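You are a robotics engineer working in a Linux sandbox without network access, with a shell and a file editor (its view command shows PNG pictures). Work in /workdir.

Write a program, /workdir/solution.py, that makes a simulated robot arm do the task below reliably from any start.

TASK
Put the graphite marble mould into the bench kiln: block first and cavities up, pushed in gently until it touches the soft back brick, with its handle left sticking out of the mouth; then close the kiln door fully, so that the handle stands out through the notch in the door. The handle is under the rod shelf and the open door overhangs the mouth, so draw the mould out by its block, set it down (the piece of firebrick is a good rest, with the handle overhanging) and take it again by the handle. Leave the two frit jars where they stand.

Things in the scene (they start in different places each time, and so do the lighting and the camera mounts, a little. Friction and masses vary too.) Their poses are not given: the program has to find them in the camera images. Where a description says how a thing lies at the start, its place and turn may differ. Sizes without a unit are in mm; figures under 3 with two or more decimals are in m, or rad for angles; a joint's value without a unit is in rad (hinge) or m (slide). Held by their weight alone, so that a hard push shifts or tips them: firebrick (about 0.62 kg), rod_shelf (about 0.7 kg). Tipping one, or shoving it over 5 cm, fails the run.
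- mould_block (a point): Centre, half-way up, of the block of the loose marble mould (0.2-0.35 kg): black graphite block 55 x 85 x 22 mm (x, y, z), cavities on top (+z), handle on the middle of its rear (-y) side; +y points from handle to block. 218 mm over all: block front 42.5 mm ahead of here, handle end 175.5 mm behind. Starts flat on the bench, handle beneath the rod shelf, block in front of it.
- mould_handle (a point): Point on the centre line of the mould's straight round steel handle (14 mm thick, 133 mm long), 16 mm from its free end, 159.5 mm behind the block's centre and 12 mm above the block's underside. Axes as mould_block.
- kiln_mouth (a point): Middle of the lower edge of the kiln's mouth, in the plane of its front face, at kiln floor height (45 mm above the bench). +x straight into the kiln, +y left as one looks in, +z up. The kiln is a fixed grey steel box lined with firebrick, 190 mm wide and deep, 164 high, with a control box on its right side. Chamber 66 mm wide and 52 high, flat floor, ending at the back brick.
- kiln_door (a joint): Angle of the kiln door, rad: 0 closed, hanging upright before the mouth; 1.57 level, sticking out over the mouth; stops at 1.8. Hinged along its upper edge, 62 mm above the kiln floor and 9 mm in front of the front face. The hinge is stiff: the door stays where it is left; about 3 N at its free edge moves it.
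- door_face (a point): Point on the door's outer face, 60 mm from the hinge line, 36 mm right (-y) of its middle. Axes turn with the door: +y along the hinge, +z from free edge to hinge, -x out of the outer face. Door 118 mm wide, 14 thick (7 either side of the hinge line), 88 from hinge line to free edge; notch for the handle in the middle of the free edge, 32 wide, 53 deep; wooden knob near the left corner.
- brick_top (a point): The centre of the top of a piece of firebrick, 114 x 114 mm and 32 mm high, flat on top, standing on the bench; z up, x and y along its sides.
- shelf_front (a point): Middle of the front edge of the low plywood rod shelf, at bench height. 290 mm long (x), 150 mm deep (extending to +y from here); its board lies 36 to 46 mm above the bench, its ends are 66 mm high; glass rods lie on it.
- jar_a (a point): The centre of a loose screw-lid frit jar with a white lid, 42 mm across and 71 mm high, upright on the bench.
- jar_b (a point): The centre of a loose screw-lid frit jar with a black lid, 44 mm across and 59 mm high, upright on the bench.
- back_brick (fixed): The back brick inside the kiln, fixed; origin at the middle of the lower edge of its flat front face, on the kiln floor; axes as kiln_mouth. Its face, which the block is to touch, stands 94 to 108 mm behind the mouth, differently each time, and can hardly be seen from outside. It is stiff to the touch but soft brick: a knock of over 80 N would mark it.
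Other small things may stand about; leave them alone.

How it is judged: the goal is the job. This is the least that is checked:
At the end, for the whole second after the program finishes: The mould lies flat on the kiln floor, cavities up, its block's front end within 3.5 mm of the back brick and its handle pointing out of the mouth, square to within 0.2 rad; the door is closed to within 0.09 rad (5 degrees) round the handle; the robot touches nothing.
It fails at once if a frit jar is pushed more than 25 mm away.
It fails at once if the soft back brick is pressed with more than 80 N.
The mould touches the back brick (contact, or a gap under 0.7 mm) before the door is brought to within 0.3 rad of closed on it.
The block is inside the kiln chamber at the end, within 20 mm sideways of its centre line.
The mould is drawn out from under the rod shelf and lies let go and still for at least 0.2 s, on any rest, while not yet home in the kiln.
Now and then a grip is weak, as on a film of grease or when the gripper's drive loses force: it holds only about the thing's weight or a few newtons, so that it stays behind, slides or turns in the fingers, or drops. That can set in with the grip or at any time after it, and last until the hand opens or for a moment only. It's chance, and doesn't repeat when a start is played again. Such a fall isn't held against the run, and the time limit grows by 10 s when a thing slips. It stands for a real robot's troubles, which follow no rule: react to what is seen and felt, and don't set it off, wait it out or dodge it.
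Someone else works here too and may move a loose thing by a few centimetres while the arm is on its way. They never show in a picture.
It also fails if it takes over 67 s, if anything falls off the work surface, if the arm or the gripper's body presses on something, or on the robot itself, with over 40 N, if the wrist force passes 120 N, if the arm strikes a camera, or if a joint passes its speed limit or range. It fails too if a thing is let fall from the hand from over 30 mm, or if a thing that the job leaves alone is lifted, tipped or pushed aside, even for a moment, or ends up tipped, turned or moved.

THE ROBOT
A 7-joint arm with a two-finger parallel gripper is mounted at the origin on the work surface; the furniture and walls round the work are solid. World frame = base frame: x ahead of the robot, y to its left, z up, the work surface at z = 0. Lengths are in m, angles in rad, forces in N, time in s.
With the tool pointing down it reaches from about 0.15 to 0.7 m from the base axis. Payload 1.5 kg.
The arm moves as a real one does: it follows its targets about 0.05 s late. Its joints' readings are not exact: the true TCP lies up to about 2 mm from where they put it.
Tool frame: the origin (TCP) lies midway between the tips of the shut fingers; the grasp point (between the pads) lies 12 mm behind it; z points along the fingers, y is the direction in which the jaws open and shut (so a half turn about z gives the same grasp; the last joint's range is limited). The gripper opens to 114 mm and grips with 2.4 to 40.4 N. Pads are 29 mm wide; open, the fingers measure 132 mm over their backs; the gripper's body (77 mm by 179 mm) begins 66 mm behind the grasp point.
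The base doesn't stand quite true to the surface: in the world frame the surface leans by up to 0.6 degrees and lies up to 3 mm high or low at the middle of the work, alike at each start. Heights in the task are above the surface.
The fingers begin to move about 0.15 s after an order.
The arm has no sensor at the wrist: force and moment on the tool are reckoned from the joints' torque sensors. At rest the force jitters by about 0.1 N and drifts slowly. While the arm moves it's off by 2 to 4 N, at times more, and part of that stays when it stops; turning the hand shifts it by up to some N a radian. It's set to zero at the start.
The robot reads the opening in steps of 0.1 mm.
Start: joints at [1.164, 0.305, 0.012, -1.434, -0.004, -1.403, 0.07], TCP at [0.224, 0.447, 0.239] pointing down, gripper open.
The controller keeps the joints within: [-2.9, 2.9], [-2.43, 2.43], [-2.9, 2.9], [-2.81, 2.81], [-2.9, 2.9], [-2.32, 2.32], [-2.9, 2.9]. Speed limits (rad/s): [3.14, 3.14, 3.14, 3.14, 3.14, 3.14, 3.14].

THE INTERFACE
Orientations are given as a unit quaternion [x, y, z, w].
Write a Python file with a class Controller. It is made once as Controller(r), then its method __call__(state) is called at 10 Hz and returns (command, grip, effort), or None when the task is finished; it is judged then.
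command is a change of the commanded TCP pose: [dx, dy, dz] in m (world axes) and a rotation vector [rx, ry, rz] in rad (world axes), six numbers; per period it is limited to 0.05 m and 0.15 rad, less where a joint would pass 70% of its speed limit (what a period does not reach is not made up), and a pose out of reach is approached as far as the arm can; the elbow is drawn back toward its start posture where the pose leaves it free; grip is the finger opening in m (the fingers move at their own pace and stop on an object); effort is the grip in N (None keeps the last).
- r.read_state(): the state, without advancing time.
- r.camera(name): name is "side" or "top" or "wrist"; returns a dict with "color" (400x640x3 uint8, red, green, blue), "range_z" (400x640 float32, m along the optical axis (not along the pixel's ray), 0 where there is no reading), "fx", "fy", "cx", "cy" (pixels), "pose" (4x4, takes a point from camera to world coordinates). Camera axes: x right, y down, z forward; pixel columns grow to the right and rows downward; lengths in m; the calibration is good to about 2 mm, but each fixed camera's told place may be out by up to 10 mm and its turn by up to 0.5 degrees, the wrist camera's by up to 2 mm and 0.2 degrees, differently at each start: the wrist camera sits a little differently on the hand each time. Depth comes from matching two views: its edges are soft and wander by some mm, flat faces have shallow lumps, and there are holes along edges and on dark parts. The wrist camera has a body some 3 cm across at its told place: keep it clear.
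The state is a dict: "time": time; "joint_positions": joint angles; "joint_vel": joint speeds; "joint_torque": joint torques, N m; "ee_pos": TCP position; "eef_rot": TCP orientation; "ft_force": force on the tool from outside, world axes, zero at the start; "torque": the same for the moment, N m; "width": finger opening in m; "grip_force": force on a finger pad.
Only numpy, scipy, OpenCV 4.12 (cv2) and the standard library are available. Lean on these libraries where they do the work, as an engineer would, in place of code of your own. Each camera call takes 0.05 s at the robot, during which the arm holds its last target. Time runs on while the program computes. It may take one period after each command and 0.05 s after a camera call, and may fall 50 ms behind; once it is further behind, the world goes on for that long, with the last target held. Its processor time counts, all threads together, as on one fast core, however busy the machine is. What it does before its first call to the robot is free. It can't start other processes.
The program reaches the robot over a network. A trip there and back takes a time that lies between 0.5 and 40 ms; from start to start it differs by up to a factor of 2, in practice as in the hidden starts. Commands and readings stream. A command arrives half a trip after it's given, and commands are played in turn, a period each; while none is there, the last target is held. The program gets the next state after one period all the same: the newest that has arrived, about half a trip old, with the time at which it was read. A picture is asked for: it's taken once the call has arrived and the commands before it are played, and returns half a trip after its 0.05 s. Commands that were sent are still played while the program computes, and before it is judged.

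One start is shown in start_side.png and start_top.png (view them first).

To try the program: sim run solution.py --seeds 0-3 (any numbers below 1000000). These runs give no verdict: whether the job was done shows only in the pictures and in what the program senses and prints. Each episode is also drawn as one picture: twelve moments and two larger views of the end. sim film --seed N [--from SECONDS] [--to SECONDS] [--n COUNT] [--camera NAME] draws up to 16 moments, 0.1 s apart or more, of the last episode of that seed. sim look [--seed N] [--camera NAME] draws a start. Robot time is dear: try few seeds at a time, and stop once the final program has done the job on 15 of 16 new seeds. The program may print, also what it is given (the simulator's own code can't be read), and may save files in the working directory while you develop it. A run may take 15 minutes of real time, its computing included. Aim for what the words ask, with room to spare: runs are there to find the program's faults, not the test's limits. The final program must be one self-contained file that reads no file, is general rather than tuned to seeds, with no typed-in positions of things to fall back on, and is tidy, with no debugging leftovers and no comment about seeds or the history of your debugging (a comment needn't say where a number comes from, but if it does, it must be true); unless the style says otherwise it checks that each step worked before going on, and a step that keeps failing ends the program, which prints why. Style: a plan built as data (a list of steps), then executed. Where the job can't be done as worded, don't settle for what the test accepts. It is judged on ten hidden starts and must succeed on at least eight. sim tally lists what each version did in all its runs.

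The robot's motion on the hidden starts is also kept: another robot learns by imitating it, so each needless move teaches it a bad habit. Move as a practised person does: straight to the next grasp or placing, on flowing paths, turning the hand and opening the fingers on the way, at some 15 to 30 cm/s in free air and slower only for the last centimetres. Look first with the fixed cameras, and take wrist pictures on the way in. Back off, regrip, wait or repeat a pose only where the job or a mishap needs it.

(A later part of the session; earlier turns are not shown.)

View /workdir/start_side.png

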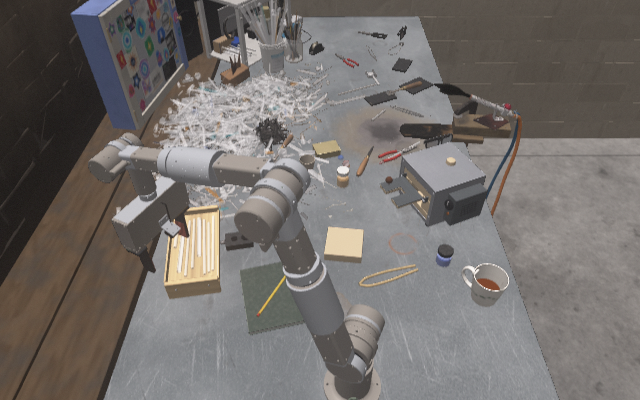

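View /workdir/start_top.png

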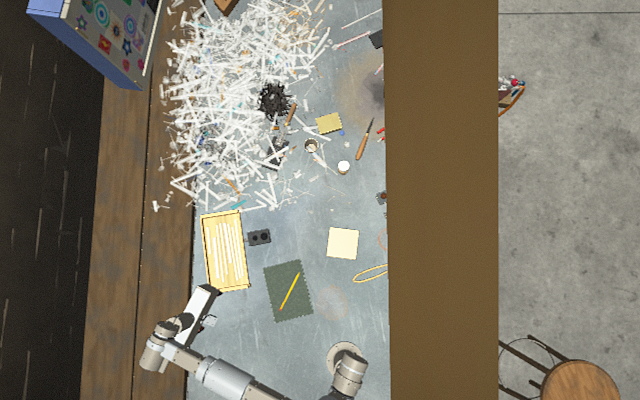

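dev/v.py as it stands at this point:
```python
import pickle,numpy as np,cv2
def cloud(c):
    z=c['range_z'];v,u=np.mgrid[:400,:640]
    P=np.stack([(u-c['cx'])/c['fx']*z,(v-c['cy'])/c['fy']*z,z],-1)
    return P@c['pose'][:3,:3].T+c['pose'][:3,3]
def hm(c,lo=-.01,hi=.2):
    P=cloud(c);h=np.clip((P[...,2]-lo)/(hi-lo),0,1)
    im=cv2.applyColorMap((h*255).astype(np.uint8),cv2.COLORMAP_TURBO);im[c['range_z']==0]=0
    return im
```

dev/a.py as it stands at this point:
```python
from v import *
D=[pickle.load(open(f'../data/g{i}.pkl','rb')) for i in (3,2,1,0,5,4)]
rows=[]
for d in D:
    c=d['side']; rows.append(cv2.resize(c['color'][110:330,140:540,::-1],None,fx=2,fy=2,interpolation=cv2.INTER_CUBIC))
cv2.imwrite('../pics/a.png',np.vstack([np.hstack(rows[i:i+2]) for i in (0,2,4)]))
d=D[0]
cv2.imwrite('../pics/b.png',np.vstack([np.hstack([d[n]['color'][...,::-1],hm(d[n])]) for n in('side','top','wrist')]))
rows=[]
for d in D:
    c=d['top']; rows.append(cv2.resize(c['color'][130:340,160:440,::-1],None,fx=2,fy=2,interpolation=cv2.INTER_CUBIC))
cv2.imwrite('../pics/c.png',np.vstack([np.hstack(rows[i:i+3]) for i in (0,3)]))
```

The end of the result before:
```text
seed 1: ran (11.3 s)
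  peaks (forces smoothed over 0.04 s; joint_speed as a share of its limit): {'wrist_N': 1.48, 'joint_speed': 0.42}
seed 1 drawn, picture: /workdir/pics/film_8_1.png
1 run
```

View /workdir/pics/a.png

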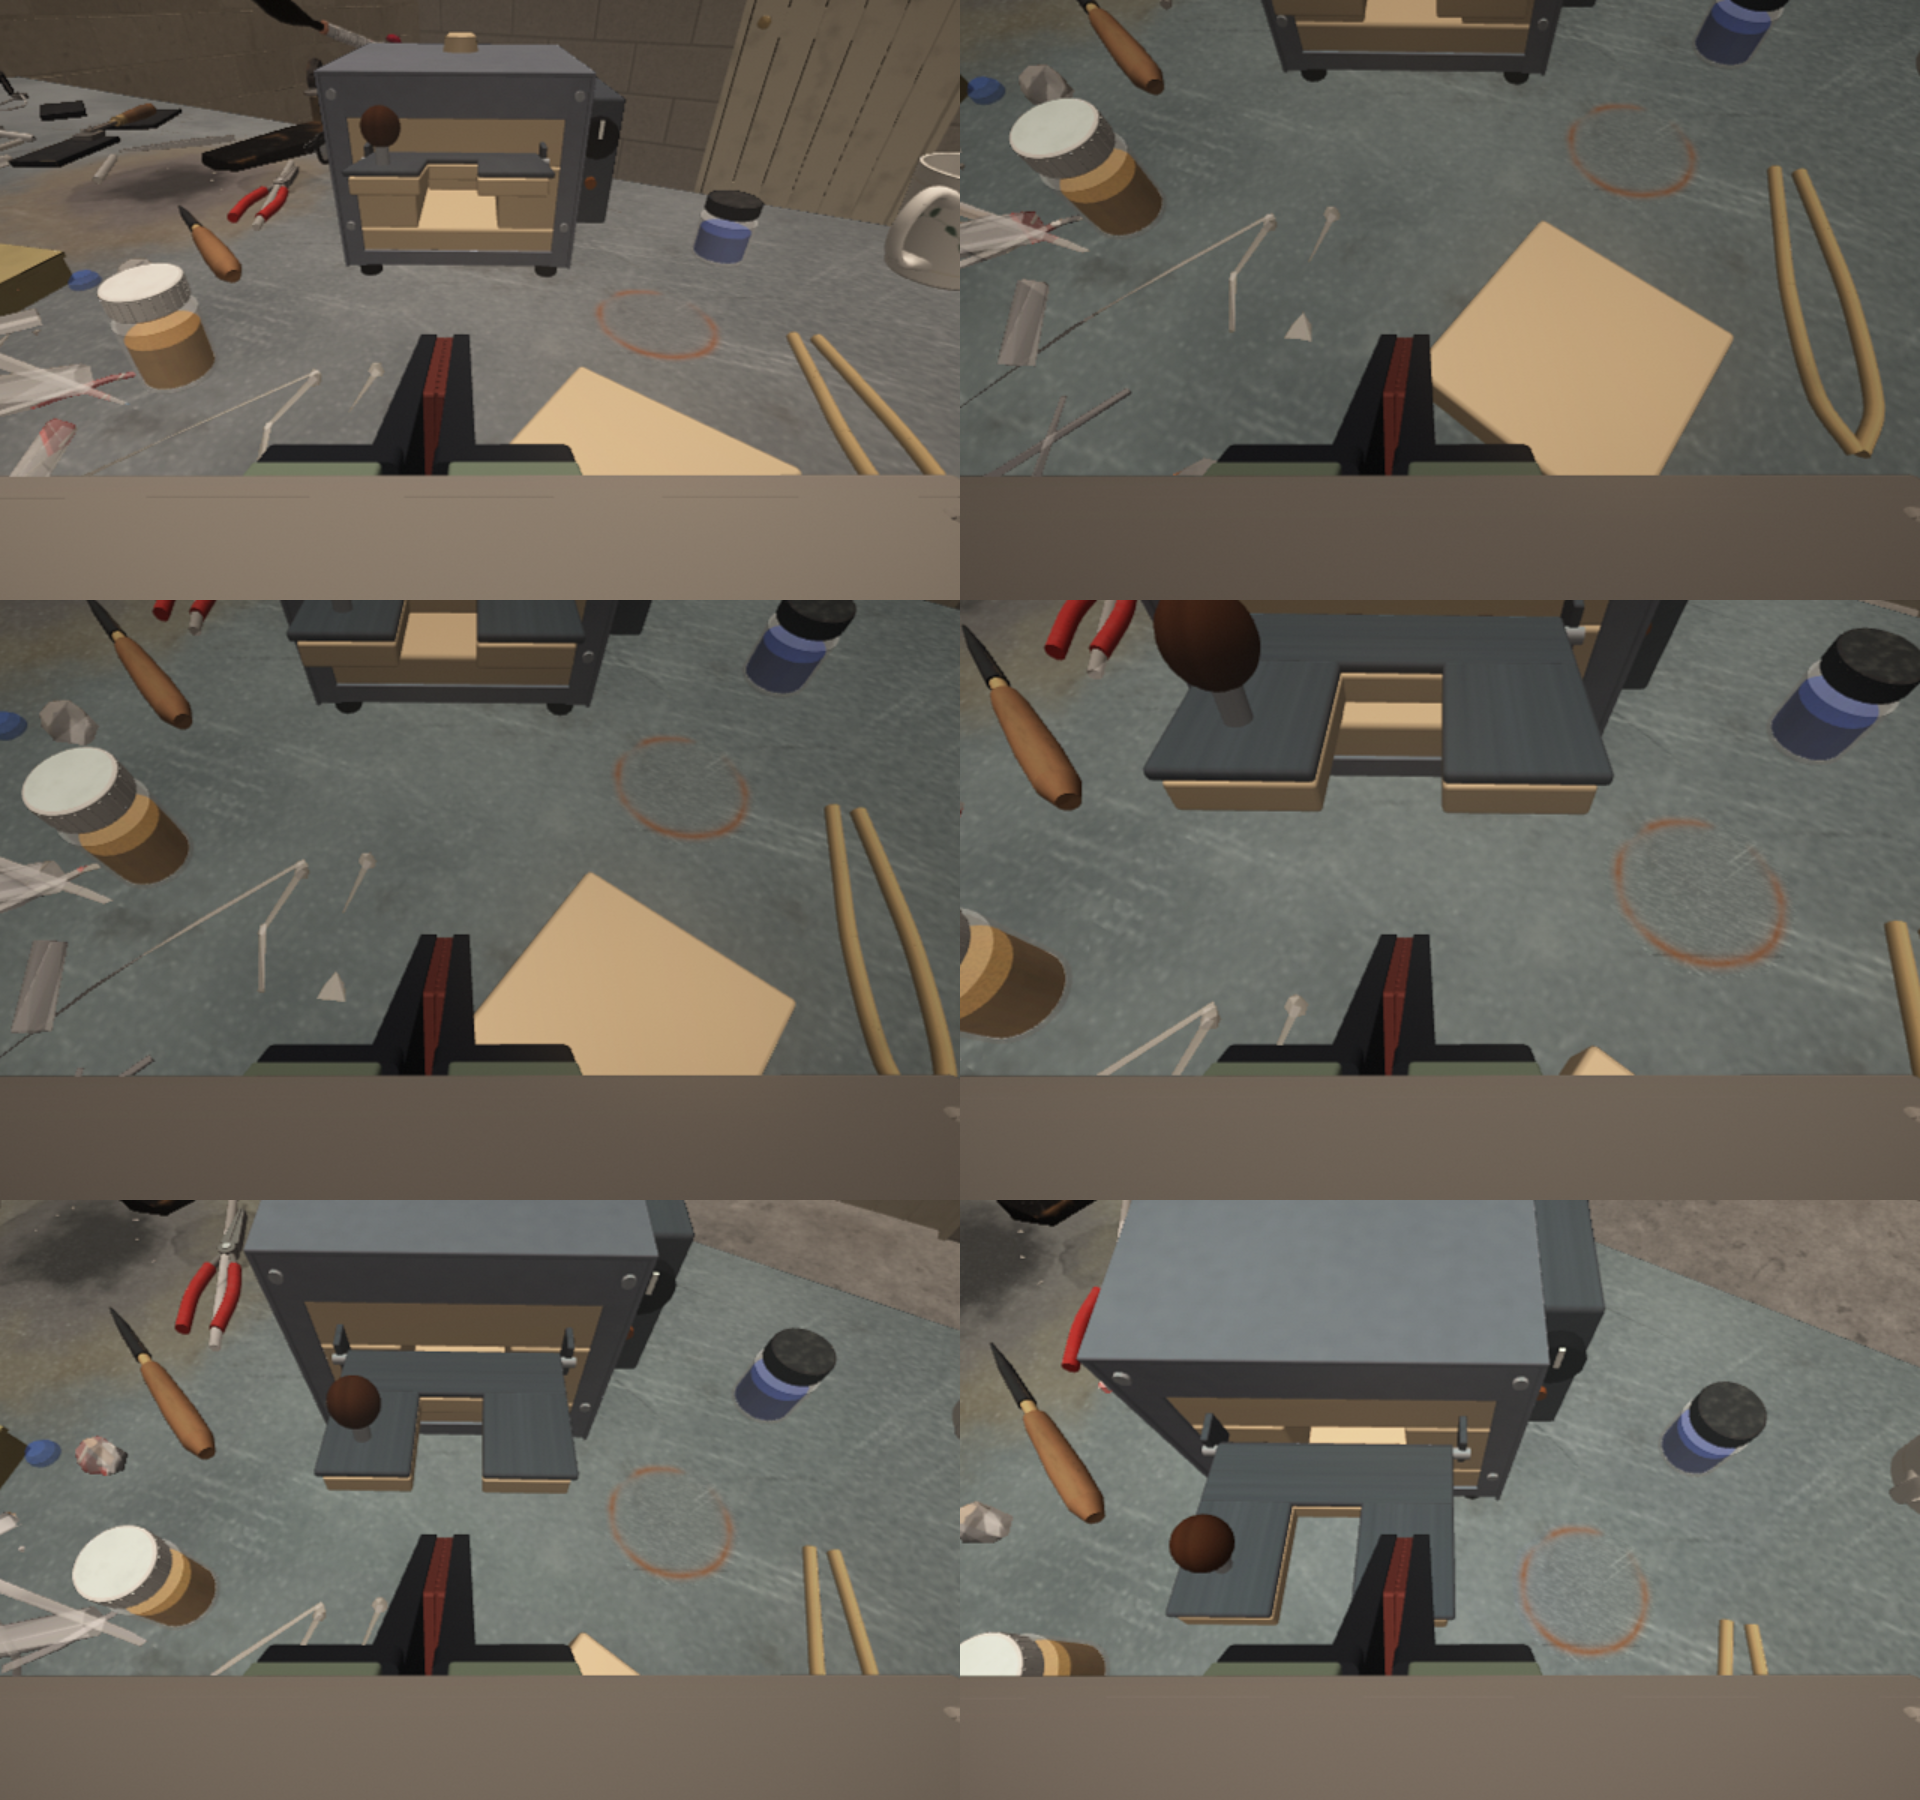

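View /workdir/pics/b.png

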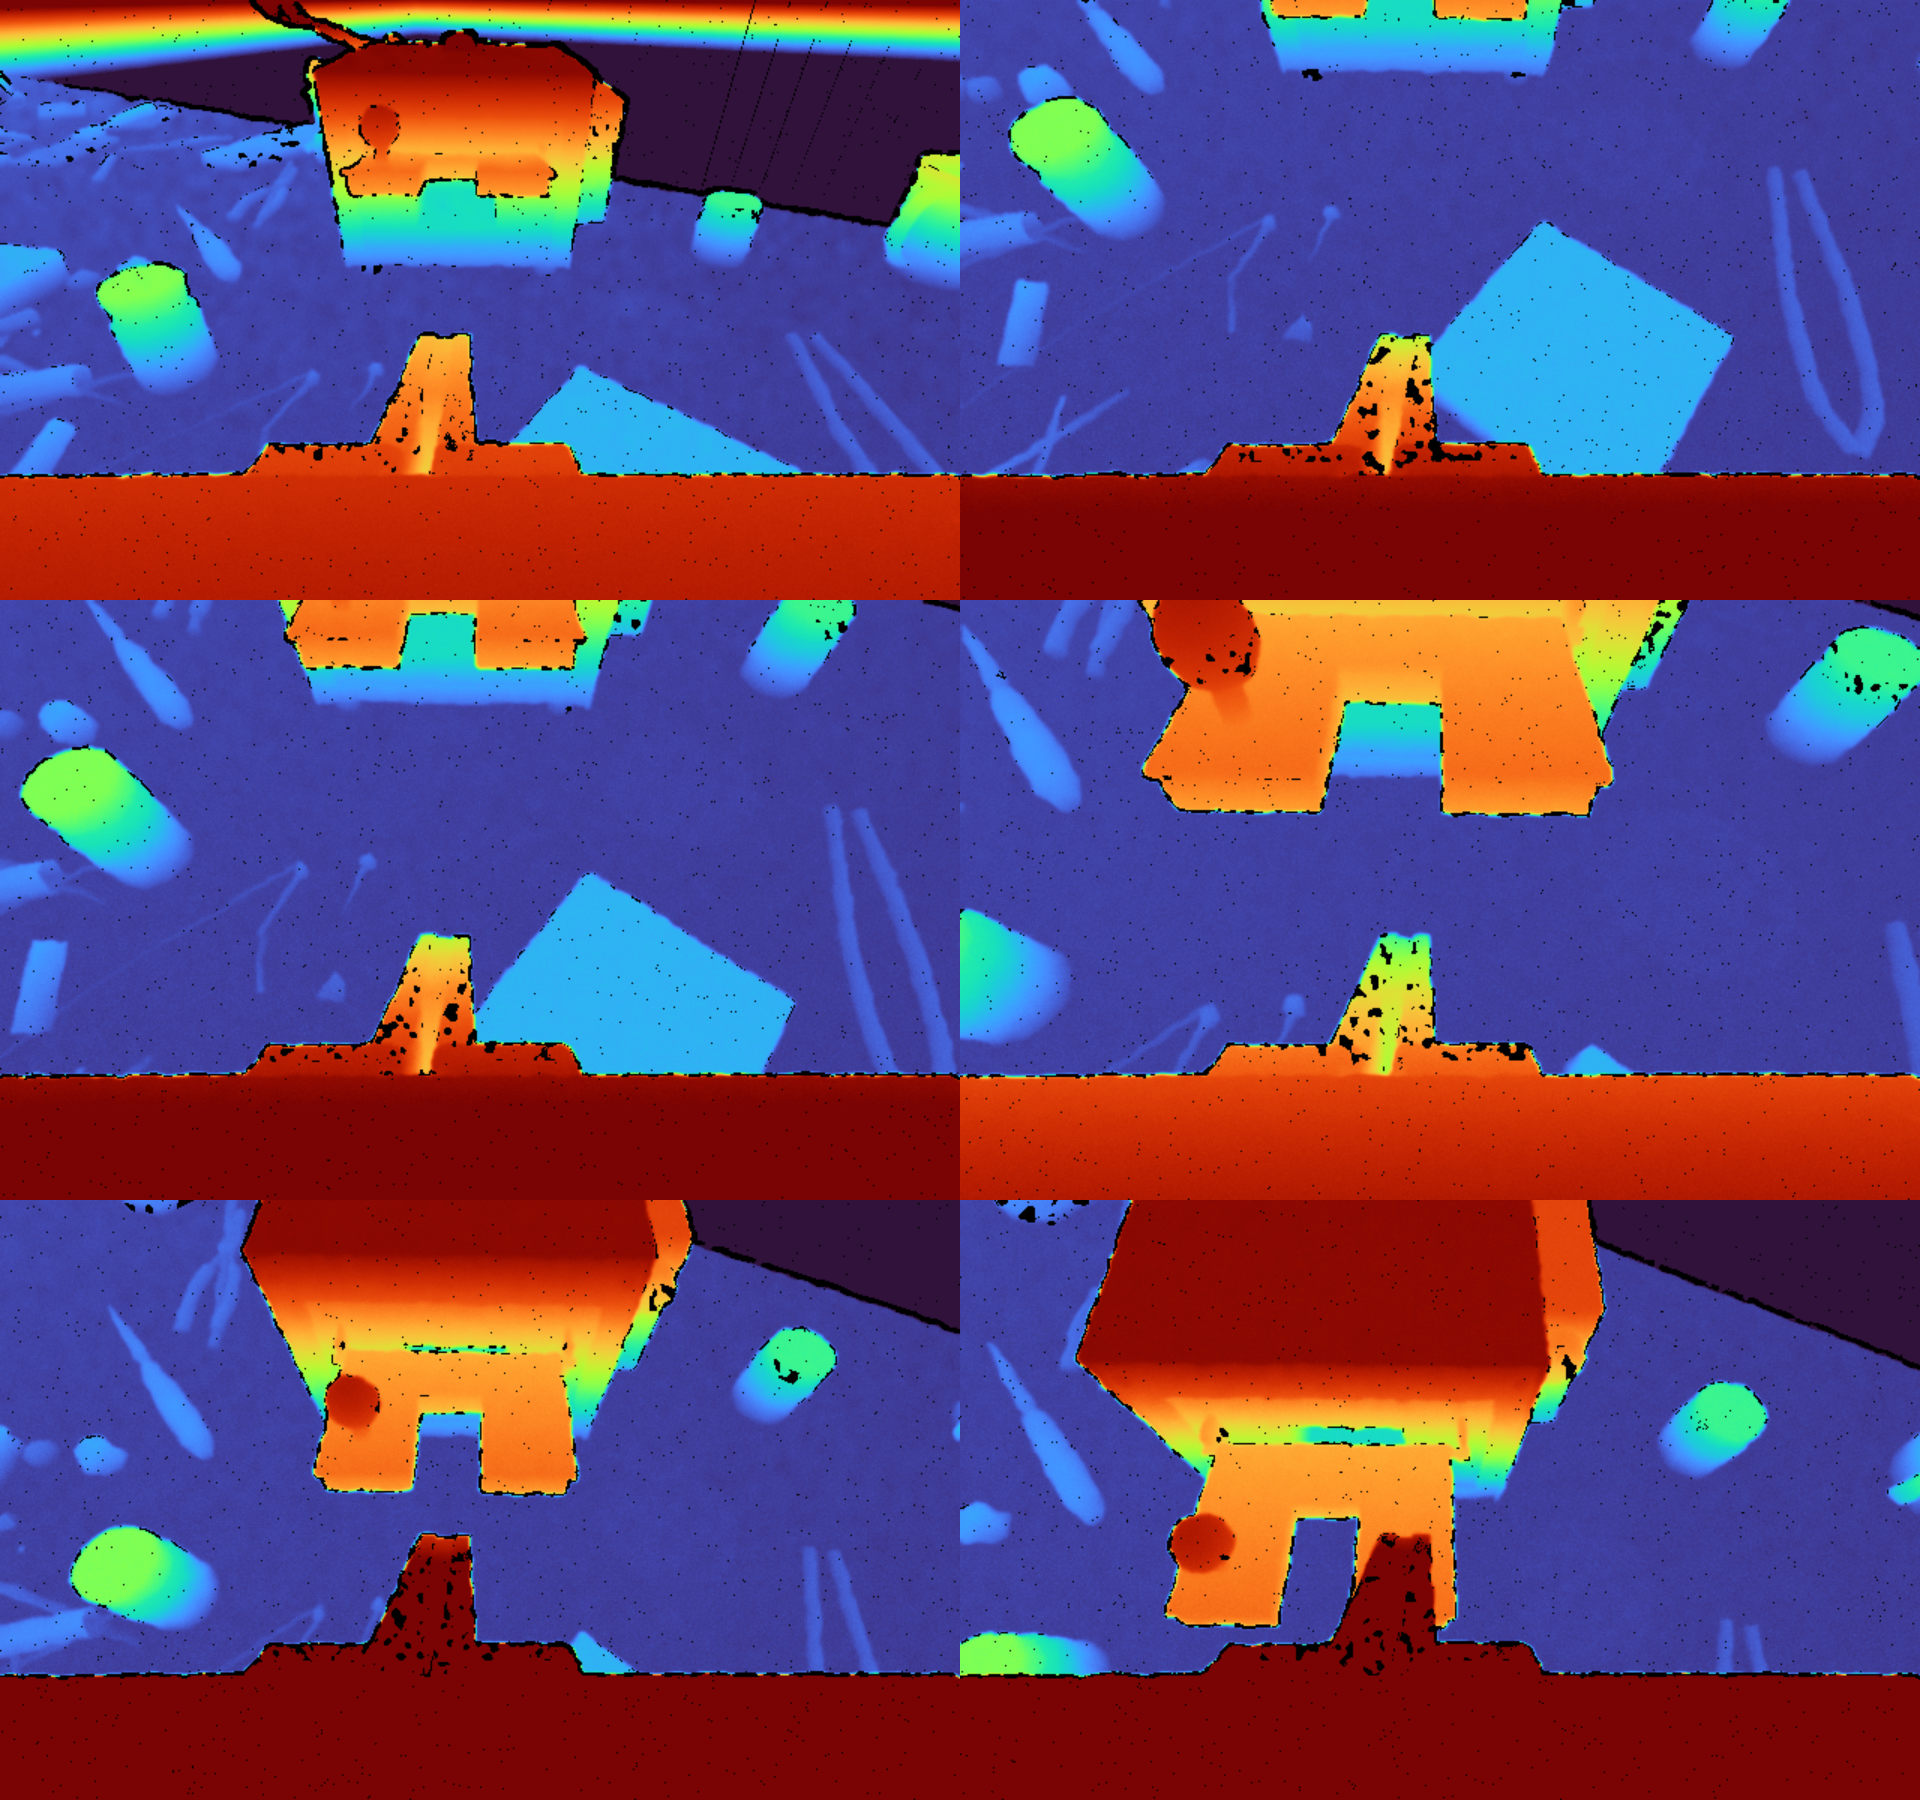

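```bash
cd /workdir/dev; cat > e.py <<'E'
from v import *
log,pics=pickle.load(open('../data/ex1.pkl','rb'))
UP=np.array([0,0,1.])
def proj(c,X):
    Q=(X-c['pose'][:3,3])@c['pose'][:3,:3];return Q[...,0]/Q[...,2]*c['fx']+c['cx'],Q[...,1]/Q[...,2]*c['fy']+c['cy']
def rect(c,o,a,b,A,B,s=4):
    aa,bb=np.meshgrid(np.arange(A[0]*s,A[1]*s)/s/1e3,np.arange(B[0]*s,B[1]*s)/s/1e3)
    u,v=proj(c,o+aa[...,None]*a+bb[...,None]*b)
    im=cv2.remap(c['color'][...,::-1],u.astype('f4'),v.astype('f4'),cv2.INTER_CUBIC);im=cv2.convertScaleAbs(im,alpha=1.5)
    for x in range(A[0],A[1],10): cv2.line(im,((x-A[0])*s,0),((x-A[0])*s,12),(0,255,255));cv2.putText(im,str(x),((x-A[0])*s-8,24),0,.3,(0,255,255))
    for y in range(B[0],B[1],10): cv2.line(im,(0,(y-B[0])*s),(12,(y-B[0])*s),(0,255,255));cv2.putText(im,str(y),(14,(y-B[0])*s+3),0,.3,(0,255,255))
    return im
if __name__=='__main__':
  k=np.radians(-60.5);f=np.array([np.cos(k),np.sin(k),0]);l=np.cross(UP,f);m=np.array([.660,-.232,0])-f*.095
  for n,_,c,_,_ in pics:
    P=cloud(c)[c['range_z']>0]-m;Q=np.c_[P@f,P@l,P[:,2]]
    print(n,'bench',np.median(Q[(abs(Q[:,2])<.004)&(abs(Q[:,0]+.05)<.06)&(abs(Q[:,1])<.15),2]).round(4),end=' ')
    for lo,hi in((.012,.02),(.026,.04),(.14,.16)):
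        s=(abs(Q[:,0])<.02)&(abs(Q[:,1])<.07)&(Q[:,2]>lo)&(Q[:,2]<hi)
        if s.sum()>200: print(lo,np.polyfit(Q[s,1],Q[s,0],1).round(4),end=' ')
    s=(Q[:,0]<-.02)&(Q[:,0]>-.085)&(Q[:,1]<-.022)&(Q[:,1]>-.05)&(abs(Q[:,2]-.12)<.02)
    if s.sum()>200: print('door',np.polyfit(Q[s,0]+.009,Q[s,2],1).round(4),end='')
    print()
  I=[rect(pics[i][2],m+f*x,-l,-UP,(-110,110),(-170,10)) for i,x in((0,.003),(1,.003),(4,.003),(2,.003))]
  cv2.imwrite('../pics/a.png',np.vstack([np.hstack(I[:2]),np.hstack(I[2:])]))
  log,p0=pickle.load(open('../data/ex0.pkl','rb'));c=[p for p in p0 if p[0]=='near'][0][2]
  P=cloud(c);s=(c['color'].max(2)<75)&(abs(P[...,2]-.022)<.006)&(np.linalg.norm(P[...,:2]-[.533,.326],axis=2)<.06)
  z=np.median(P[s][:,2]);r=cv2.minAreaRect(P[s][:,:2].astype('f4'));print(z,r)
  a=np.radians(r[2]);f=-np.array([np.cos(a),np.sin(a),0]);l=np.cross(UP,f)
  i1=rect(c,np.r_[r[0],z],-l,-f,(-40,40),(-60,60),8)
  c=[p for p in p0 if p[0]=='prehandle'][0][2];k=np.radians(-84.5);f=np.array([np.cos(k),np.sin(k),0]);l=np.cross(UP,f)
  i2=rect(c,np.array([.475,.114,.045]),-l,-f,(-40,40),(-50,190),4)
  cv2.imwrite('../pics/b.png',np.hstack([i1,i2]))
  for n in('near','prehandle','lifted'):
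    c=[p for p in p0 if p[0]==n][0][2];print(n,c['color'][{'near':160,'prehandle':35,'lifted':0}[n]:300:5,305].mean(1).round())
E
python3 e.py
```

View /workdir/pics/a.png

View /workdir/pics/b.png

```text
k70 bench 0.0021 0.012 [0.0088 0.0159] 0.026 [0.0011 0.0178] 0.14 [0.0047 0.014 ] door [-0.119   0.1183]
k41 bench 0.0017 0.012 [0.0099 0.0153] 0.026 [-0.002   0.0177] 
k41b bench 0.0017 0.012 [0.0131 0.0154] 0.026 [0.0044 0.0177] door [-0.1004  0.1208]
home bench 0.0016 0.012 [0.1418 0.0118] 0.026 [-0.0401  0.0178] door [-0.1576  0.1177]
up bench 0.0014 0.026 [-0.0134  0.0154] 0.14 [0.0161 0.0138] door [-0.1576  0.1173]
over bench 0.0013 0.14 [0.0138 0.0137] door [-0.1947  0.1163]
0.023597406365121892 ((0.5240999460220337, 0.32921022176742554), (0.09917864948511124, 0.09401767700910568), 53.02817916870117)
near [87. 31. 51. 53. 14. 18. 17. 18. 17. 18. 19. 20. 50. 52. 47. 56. 46. 17.
 18. 18. 14. 48. 55. 47. 49. 45. 83. 77.]
prehandle [ 93.  25.  16.  15.  16.  15.  16.  41.  43.  15.  14.  15.  14.  44.
  44.  44.  44. 112. 110. 116. 106. 112. 109. 107. 109. 107. 107. 107.
 105. 107. 107. 107. 109. 109. 108. 108. 108. 108. 108. 108. 108. 108.
 107. 105. 106. 109. 106. 106. 107. 108. 106. 105. 102.]
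lifted [ 96.  40.  13.  15.  16.  15.  15.  41.  40.  14.  15.  15.  15.  26.
  42.  41.  41.  34.  76. 103. 100.  96.  79.  92.  91.  90.  90.  89.
  89.  88.  86.  86.  85.  85.  99.  99.  97.  97.  97.  98.  97.  98.
  96.  97.  96.  95.  95.  95.  95.  95.  95.  94.  95.  95.  95.  95.
  94.  94.  95.  86.]
```

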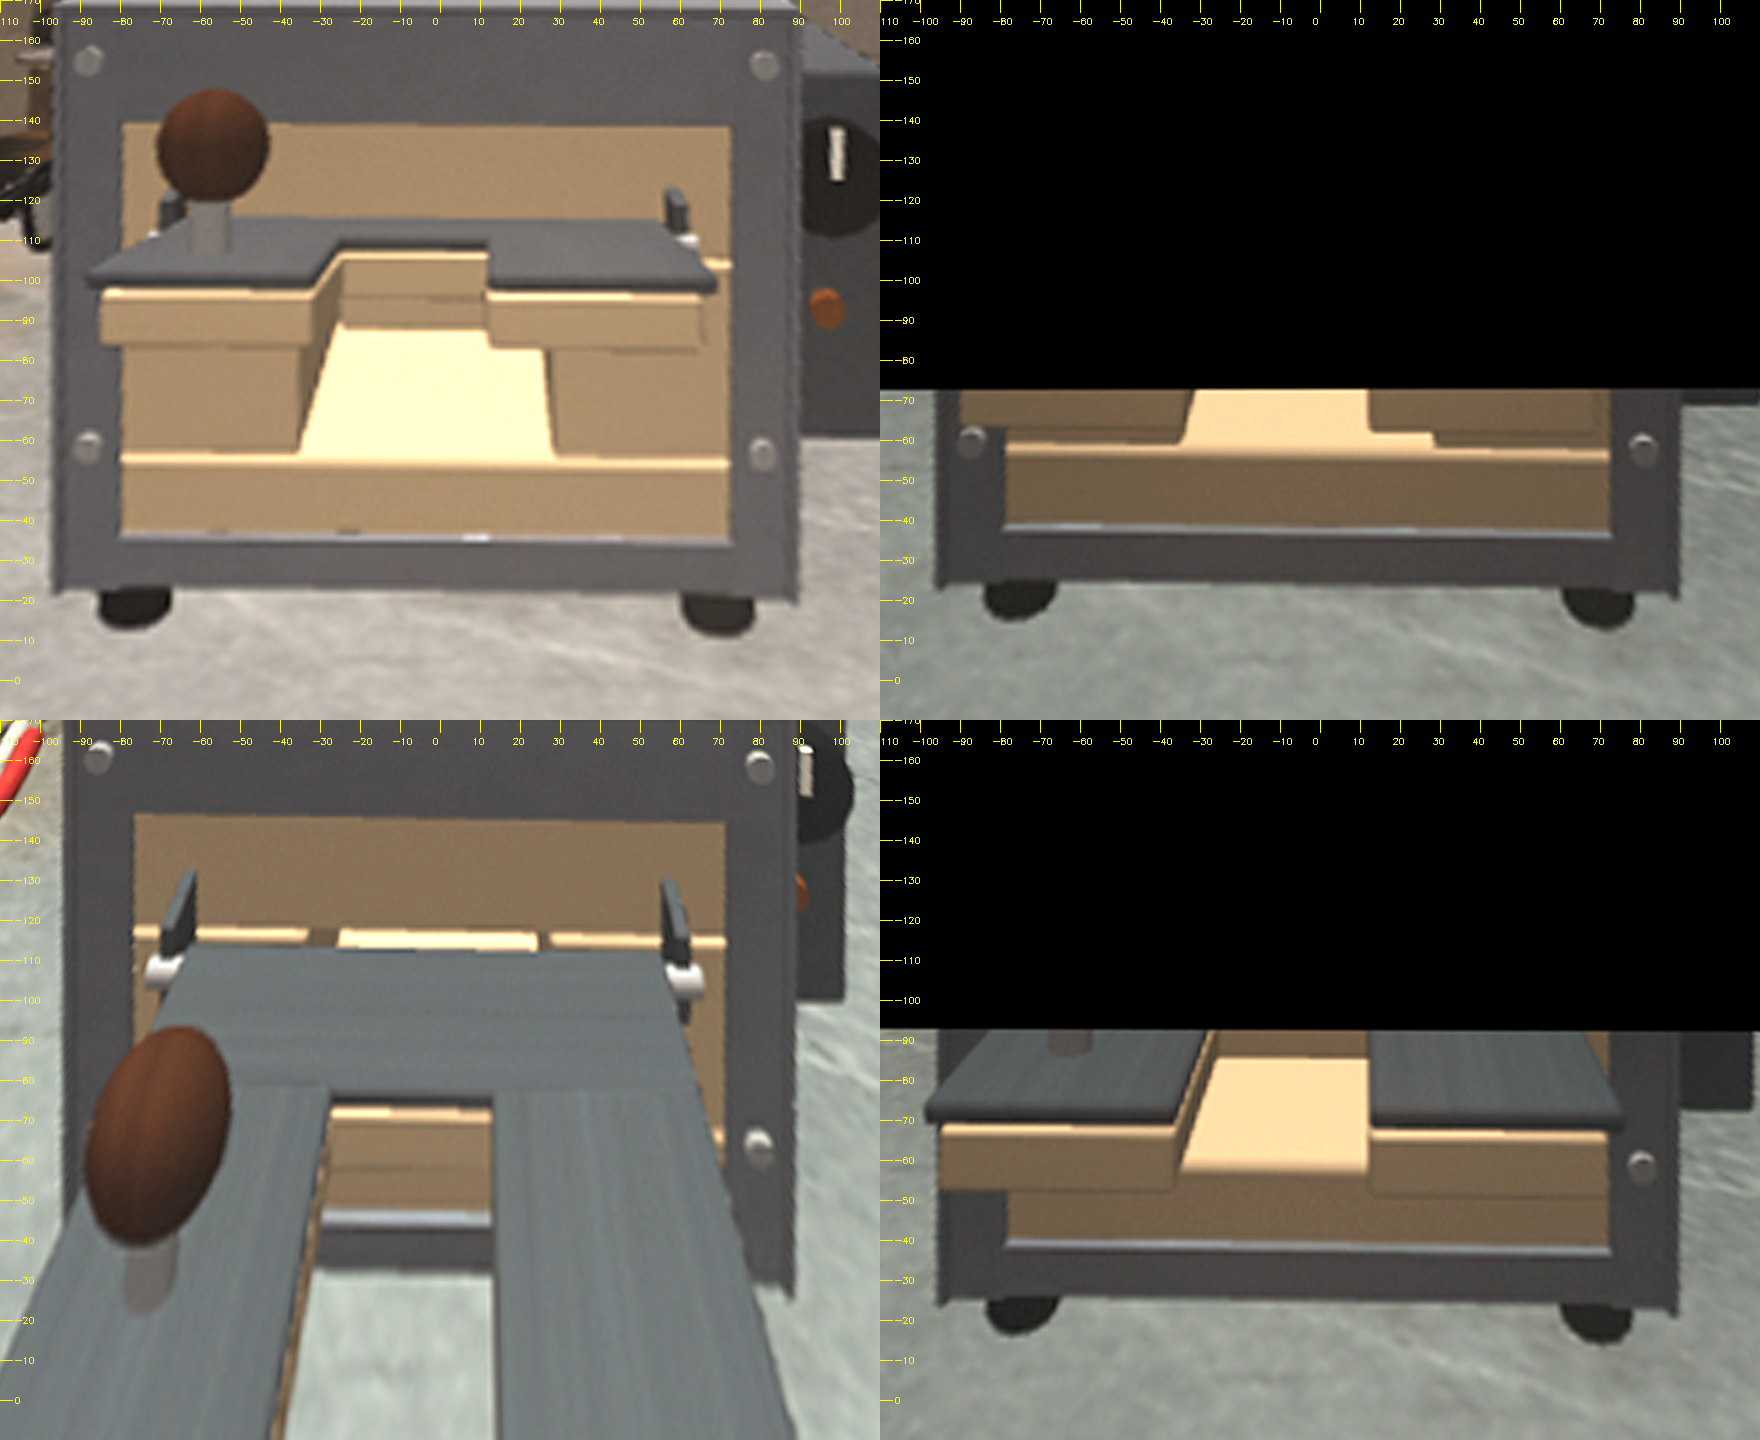

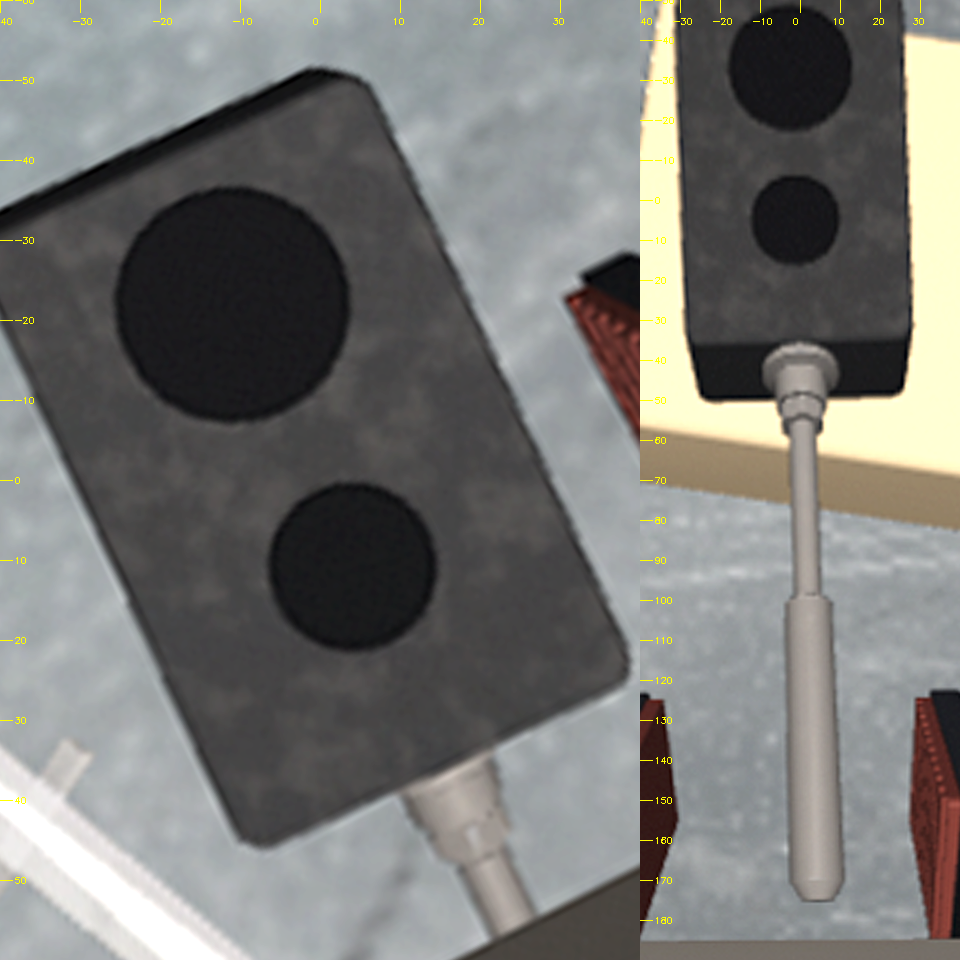

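```bash
cd /workdir/dev; cat > f.py <<'E'
from e import *
k=np.radians(-60.5);f=np.array([np.cos(k),np.sin(k),0]);l=np.cross(UP,f);m=np.array([.660,-.232,0])-f*.095+f*.0152+l*.003+UP*.0017
k-=.012;f=np.array([np.cos(k),np.sin(k),0]);l=np.cross(UP,f)
I=[rect(pics[i][2],m+f*x,-l,-UP,(-110,110),(-130,10)) for i,x in((0,0),(1,0))]
a=1.57+.16;d=-f*np.sin(a)-UP*np.cos(a);n=-f*np.cos(a)+UP*np.sin(a);h=m-f*.009+UP*.107
I2=[rect(pics[i][2],h+n*.007,-l,d,(-110,110),(-20,120)) for i in(3,4)]
cv2.imwrite('../pics/a.png',np.vstack([np.hstack(I),np.hstack(I2)]))
for i in (3,4,5):
    c=pics[i][2];P=cloud(c)[c['range_z']>0]-h;Q=np.c_[P@d,P@l,P@n];s=(Q[:,0]>.01)&(Q[:,0]<.08)&(Q[:,1]<-.022)&(Q[:,1]>-.05)&(abs(Q[:,2]-.007)<.006)
    print(np.polyfit(Q[s,0],Q[s,2],1))
    s=(Q[:,2]>.02)&(Q[:,2]<.06)&(Q[:,1]>.02)&(Q[:,1]<.07)&(Q[:,0]>.04)&(Q[:,0]<.1);print('knob',np.percentile(Q[s],[1,99],axis=0))
c=pics[1][2];P=cloud(c)[c['range_z']>0]-m;Q=np.c_[P@f,P@l,P[:,2]]
for z in range(6,50,3):
    s=(abs(Q[:,1])<.03)&(abs(Q[:,2]-z/1e3)<.0015)&(abs(Q[:,0])<.01);print(z,np.median(Q[s,0]).round(4),end='; ')
E
python3 f.py
```

View /workdir/pics/a.png

```text
[0.01037897 0.00590331]
knob [[0.06126175 0.03019604 0.02066295]
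 [0.0830397  0.05198714 0.03812297]]
[0.01207665 0.00552057]
knob [[0.05380939 0.03067965 0.02060247]
 [0.08275378 0.05209365 0.03909347]]
[0.02723142 0.00488128]
knob [[0.05802573 0.03007486 0.02102606]
 [0.08224073 0.05132328 0.03941176]]
6 0.0087; 9 0.0053; 12 0.0025; 15 -0.0001; 18 -0.0007; 21 -0.0004; 24 -0.0001; 27 0.0033; 30 0.0049; 33 0.0049; 36 0.0048; 39 0.0049; 42 0.0051; 45 0.0072; 48 0.0054;
```

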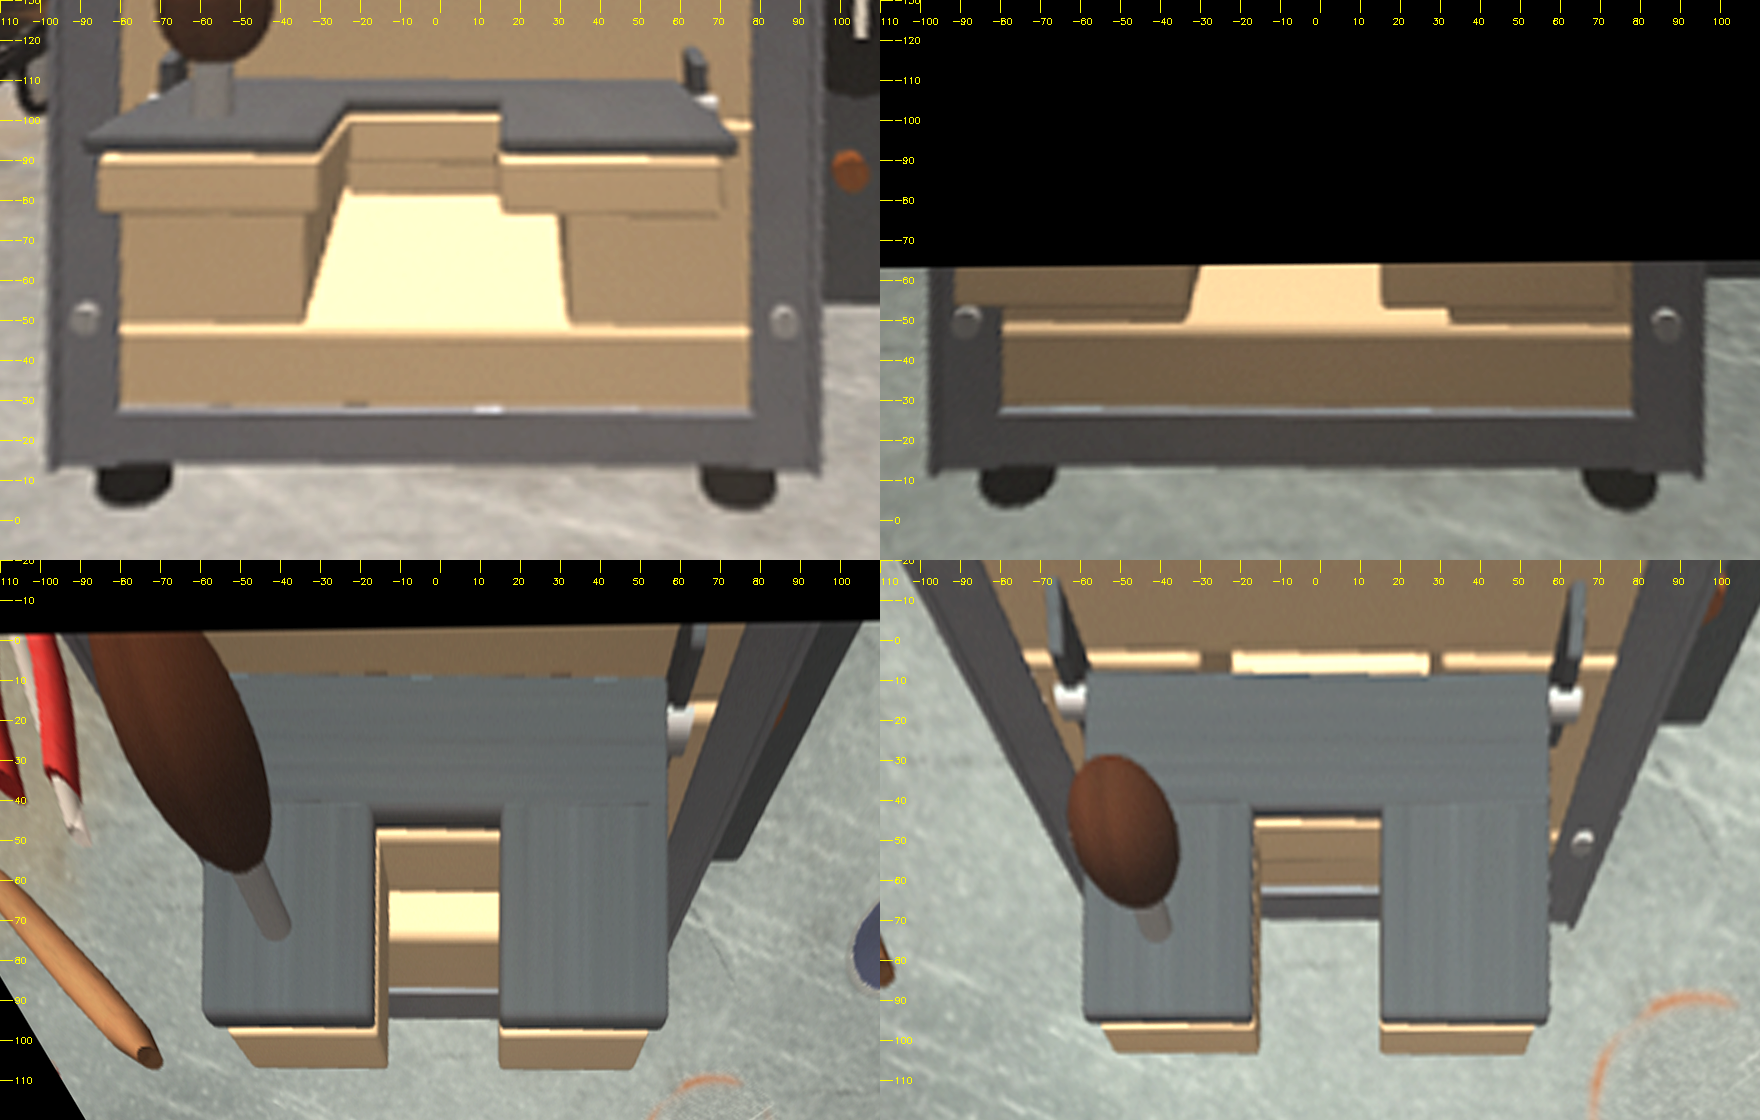

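```bash
cd /workdir/dev; cat > g.py <<'E'
from v import *
from scipy.spatial.transform import Rotation as R
np.set_printoptions(suppress=True,linewidth=200,precision=3)
log,pics=pickle.load(open('../data/ex0.pkl','rb'))
F=np.array([R.from_quat(l['eef_rot']).inv().apply(l['ft_force']) for l in log]);M=np.array([R.from_quat(l['eef_rot']).inv().apply(l['torque']) for l in log]);t=np.array([l['time'] for l in log])
for a,b in((3,5),(11,15.5),(17.2,23)):
    s=(t>a)&(t<b);A=np.c_[F[s],np.ones(s.sum())];w=np.linalg.lstsq(A,M[s,1],rcond=None)[0];print(w,np.std(M[s,1]-A@w))
for L in(.175,):
    print(np.c_[t,M[:,1]-L*F[:,0]][::2].T)
exec(open('b.py').read().split('rows=[]')[0])
for d in D:
  for n in('top','side'):
    c=d[n];w,s=plane(c);P=cloud(c);P[...,2]-=P[...,:2]@w[:2]+w[2];P=P[c['range_z']>0]
    q=P[(abs(P[:,2]-.164)<.008)&(np.hypot(P[:,0]-.65,P[:,1]+.2)<.22)];r=cv2.minAreaRect(q[:,:2].astype('f4'));a=np.radians((r[2]+20)%90-20-90)
    f=np.array([np.cos(a),np.sin(a)]);x=(P[:,:2]-r[0])@f+.104;y=(P[:,:2]-r[0])@[-f[1],f[0]]
    s=(x<-.04)&(x>-.08)&(y<-.02)&(y>-.055)&(P[:,2]>.06)&(P[:,2]<.16)
    print(n,np.median(np.arctan2(-x[s],.107-P[s,2])-np.arcsin(.007/np.hypot(x[s],.107-P[s,2]))).round(2),end='  ')
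  print()
E
python3 g.py
```

```text
[ 0.169  0.003 -0.007  0.023] 0.012531527964404553
[ 0.169  0.001 -0.093 -0.142] 0.11824334382693681
[ 0.166  0.009 -0.015 -0.772] 0.02016585418365054
[[ 0.     0.2    0.4    0.6    0.8    1.     1.2    1.4    1.6    1.8    2.     2.258  2.458  2.658  2.858  3.117  3.317  3.517  3.717  3.983  4.183  4.383  4.583  4.783  5.05   5.25   5.45   5.65
   5.85   6.117  6.317  6.517  6.717  6.917  7.117  7.317  7.517  7.717  7.917  8.233  8.433  8.633  8.833  9.033  9.3    9.5    9.7    9.9   10.1   10.3   10.5   10.7   10.9   11.1   11.3   11.5
  11.7   11.9   12.167 12.367 12.567 12.767 13.15  13.35  13.55  13.75  13.95  14.15  14.417 14.617 14.817 15.017 15.217 15.483 15.683 15.883 16.083 16.283 16.55  16.75  16.95  17.15  17.35  17.667
  17.867 18.067 18.267 18.467 18.667 18.867 19.125 19.325 19.525 19.725 19.925 20.125 20.325 20.525 20.725 20.925 21.308 21.508 21.708 21.908 22.108 22.308 22.508 22.708 22.908 23.108]
 [-0.002 -0.029  0.002  0.019 -0.    -0.03  -0.024 -0.026 -0.031 -0.017 -0.034  0.004 -0.018 -0.037 -0.044 -0.018 -0.032 -0.012 -0.035 -0.009 -0.03  -0.026  0.004 -0.03  -0.005 -0.052  0.031  0.026
   0.015  0.032  0.008 -0.005 -0.011 -0.07  -0.139 -0.119 -0.068 -0.117 -0.178 -0.079 -0.087 -0.038  0.01  -0.012  0.041  0.036  0.012  0.062  0.061  0.043  0.062  0.006 -0.009 -0.034 -0.11  -0.117
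  -0.235 -0.225 -0.426 -0.385 -0.431 -0.42  -0.641 -0.53  -0.498 -0.492 -0.431 -0.424 -0.462 -0.447 -0.469 -0.454 -0.442 -0.45  -0.49  -0.451 -0.455 -0.452 -0.465 -0.666 -0.888 -0.863 -0.881 -0.88
  -0.889 -0.855 -0.872 -0.872 -0.914 -0.909 -0.882 -0.768 -0.883 -0.901 -0.887 -0.864 -0.866 -0.882 -0.889 -0.854 -0.877 -0.872 -0.869 -0.894 -0.864 -0.881 -0.852 -0.89  -0.869 -0.894]]
top 1.59  side 1.64  
top 1.75  side 1.72  
top 1.53  side 1.47  
top 1.67  side 1.68  
top 1.56  side 1.48  
top 1.44  side 1.48
```

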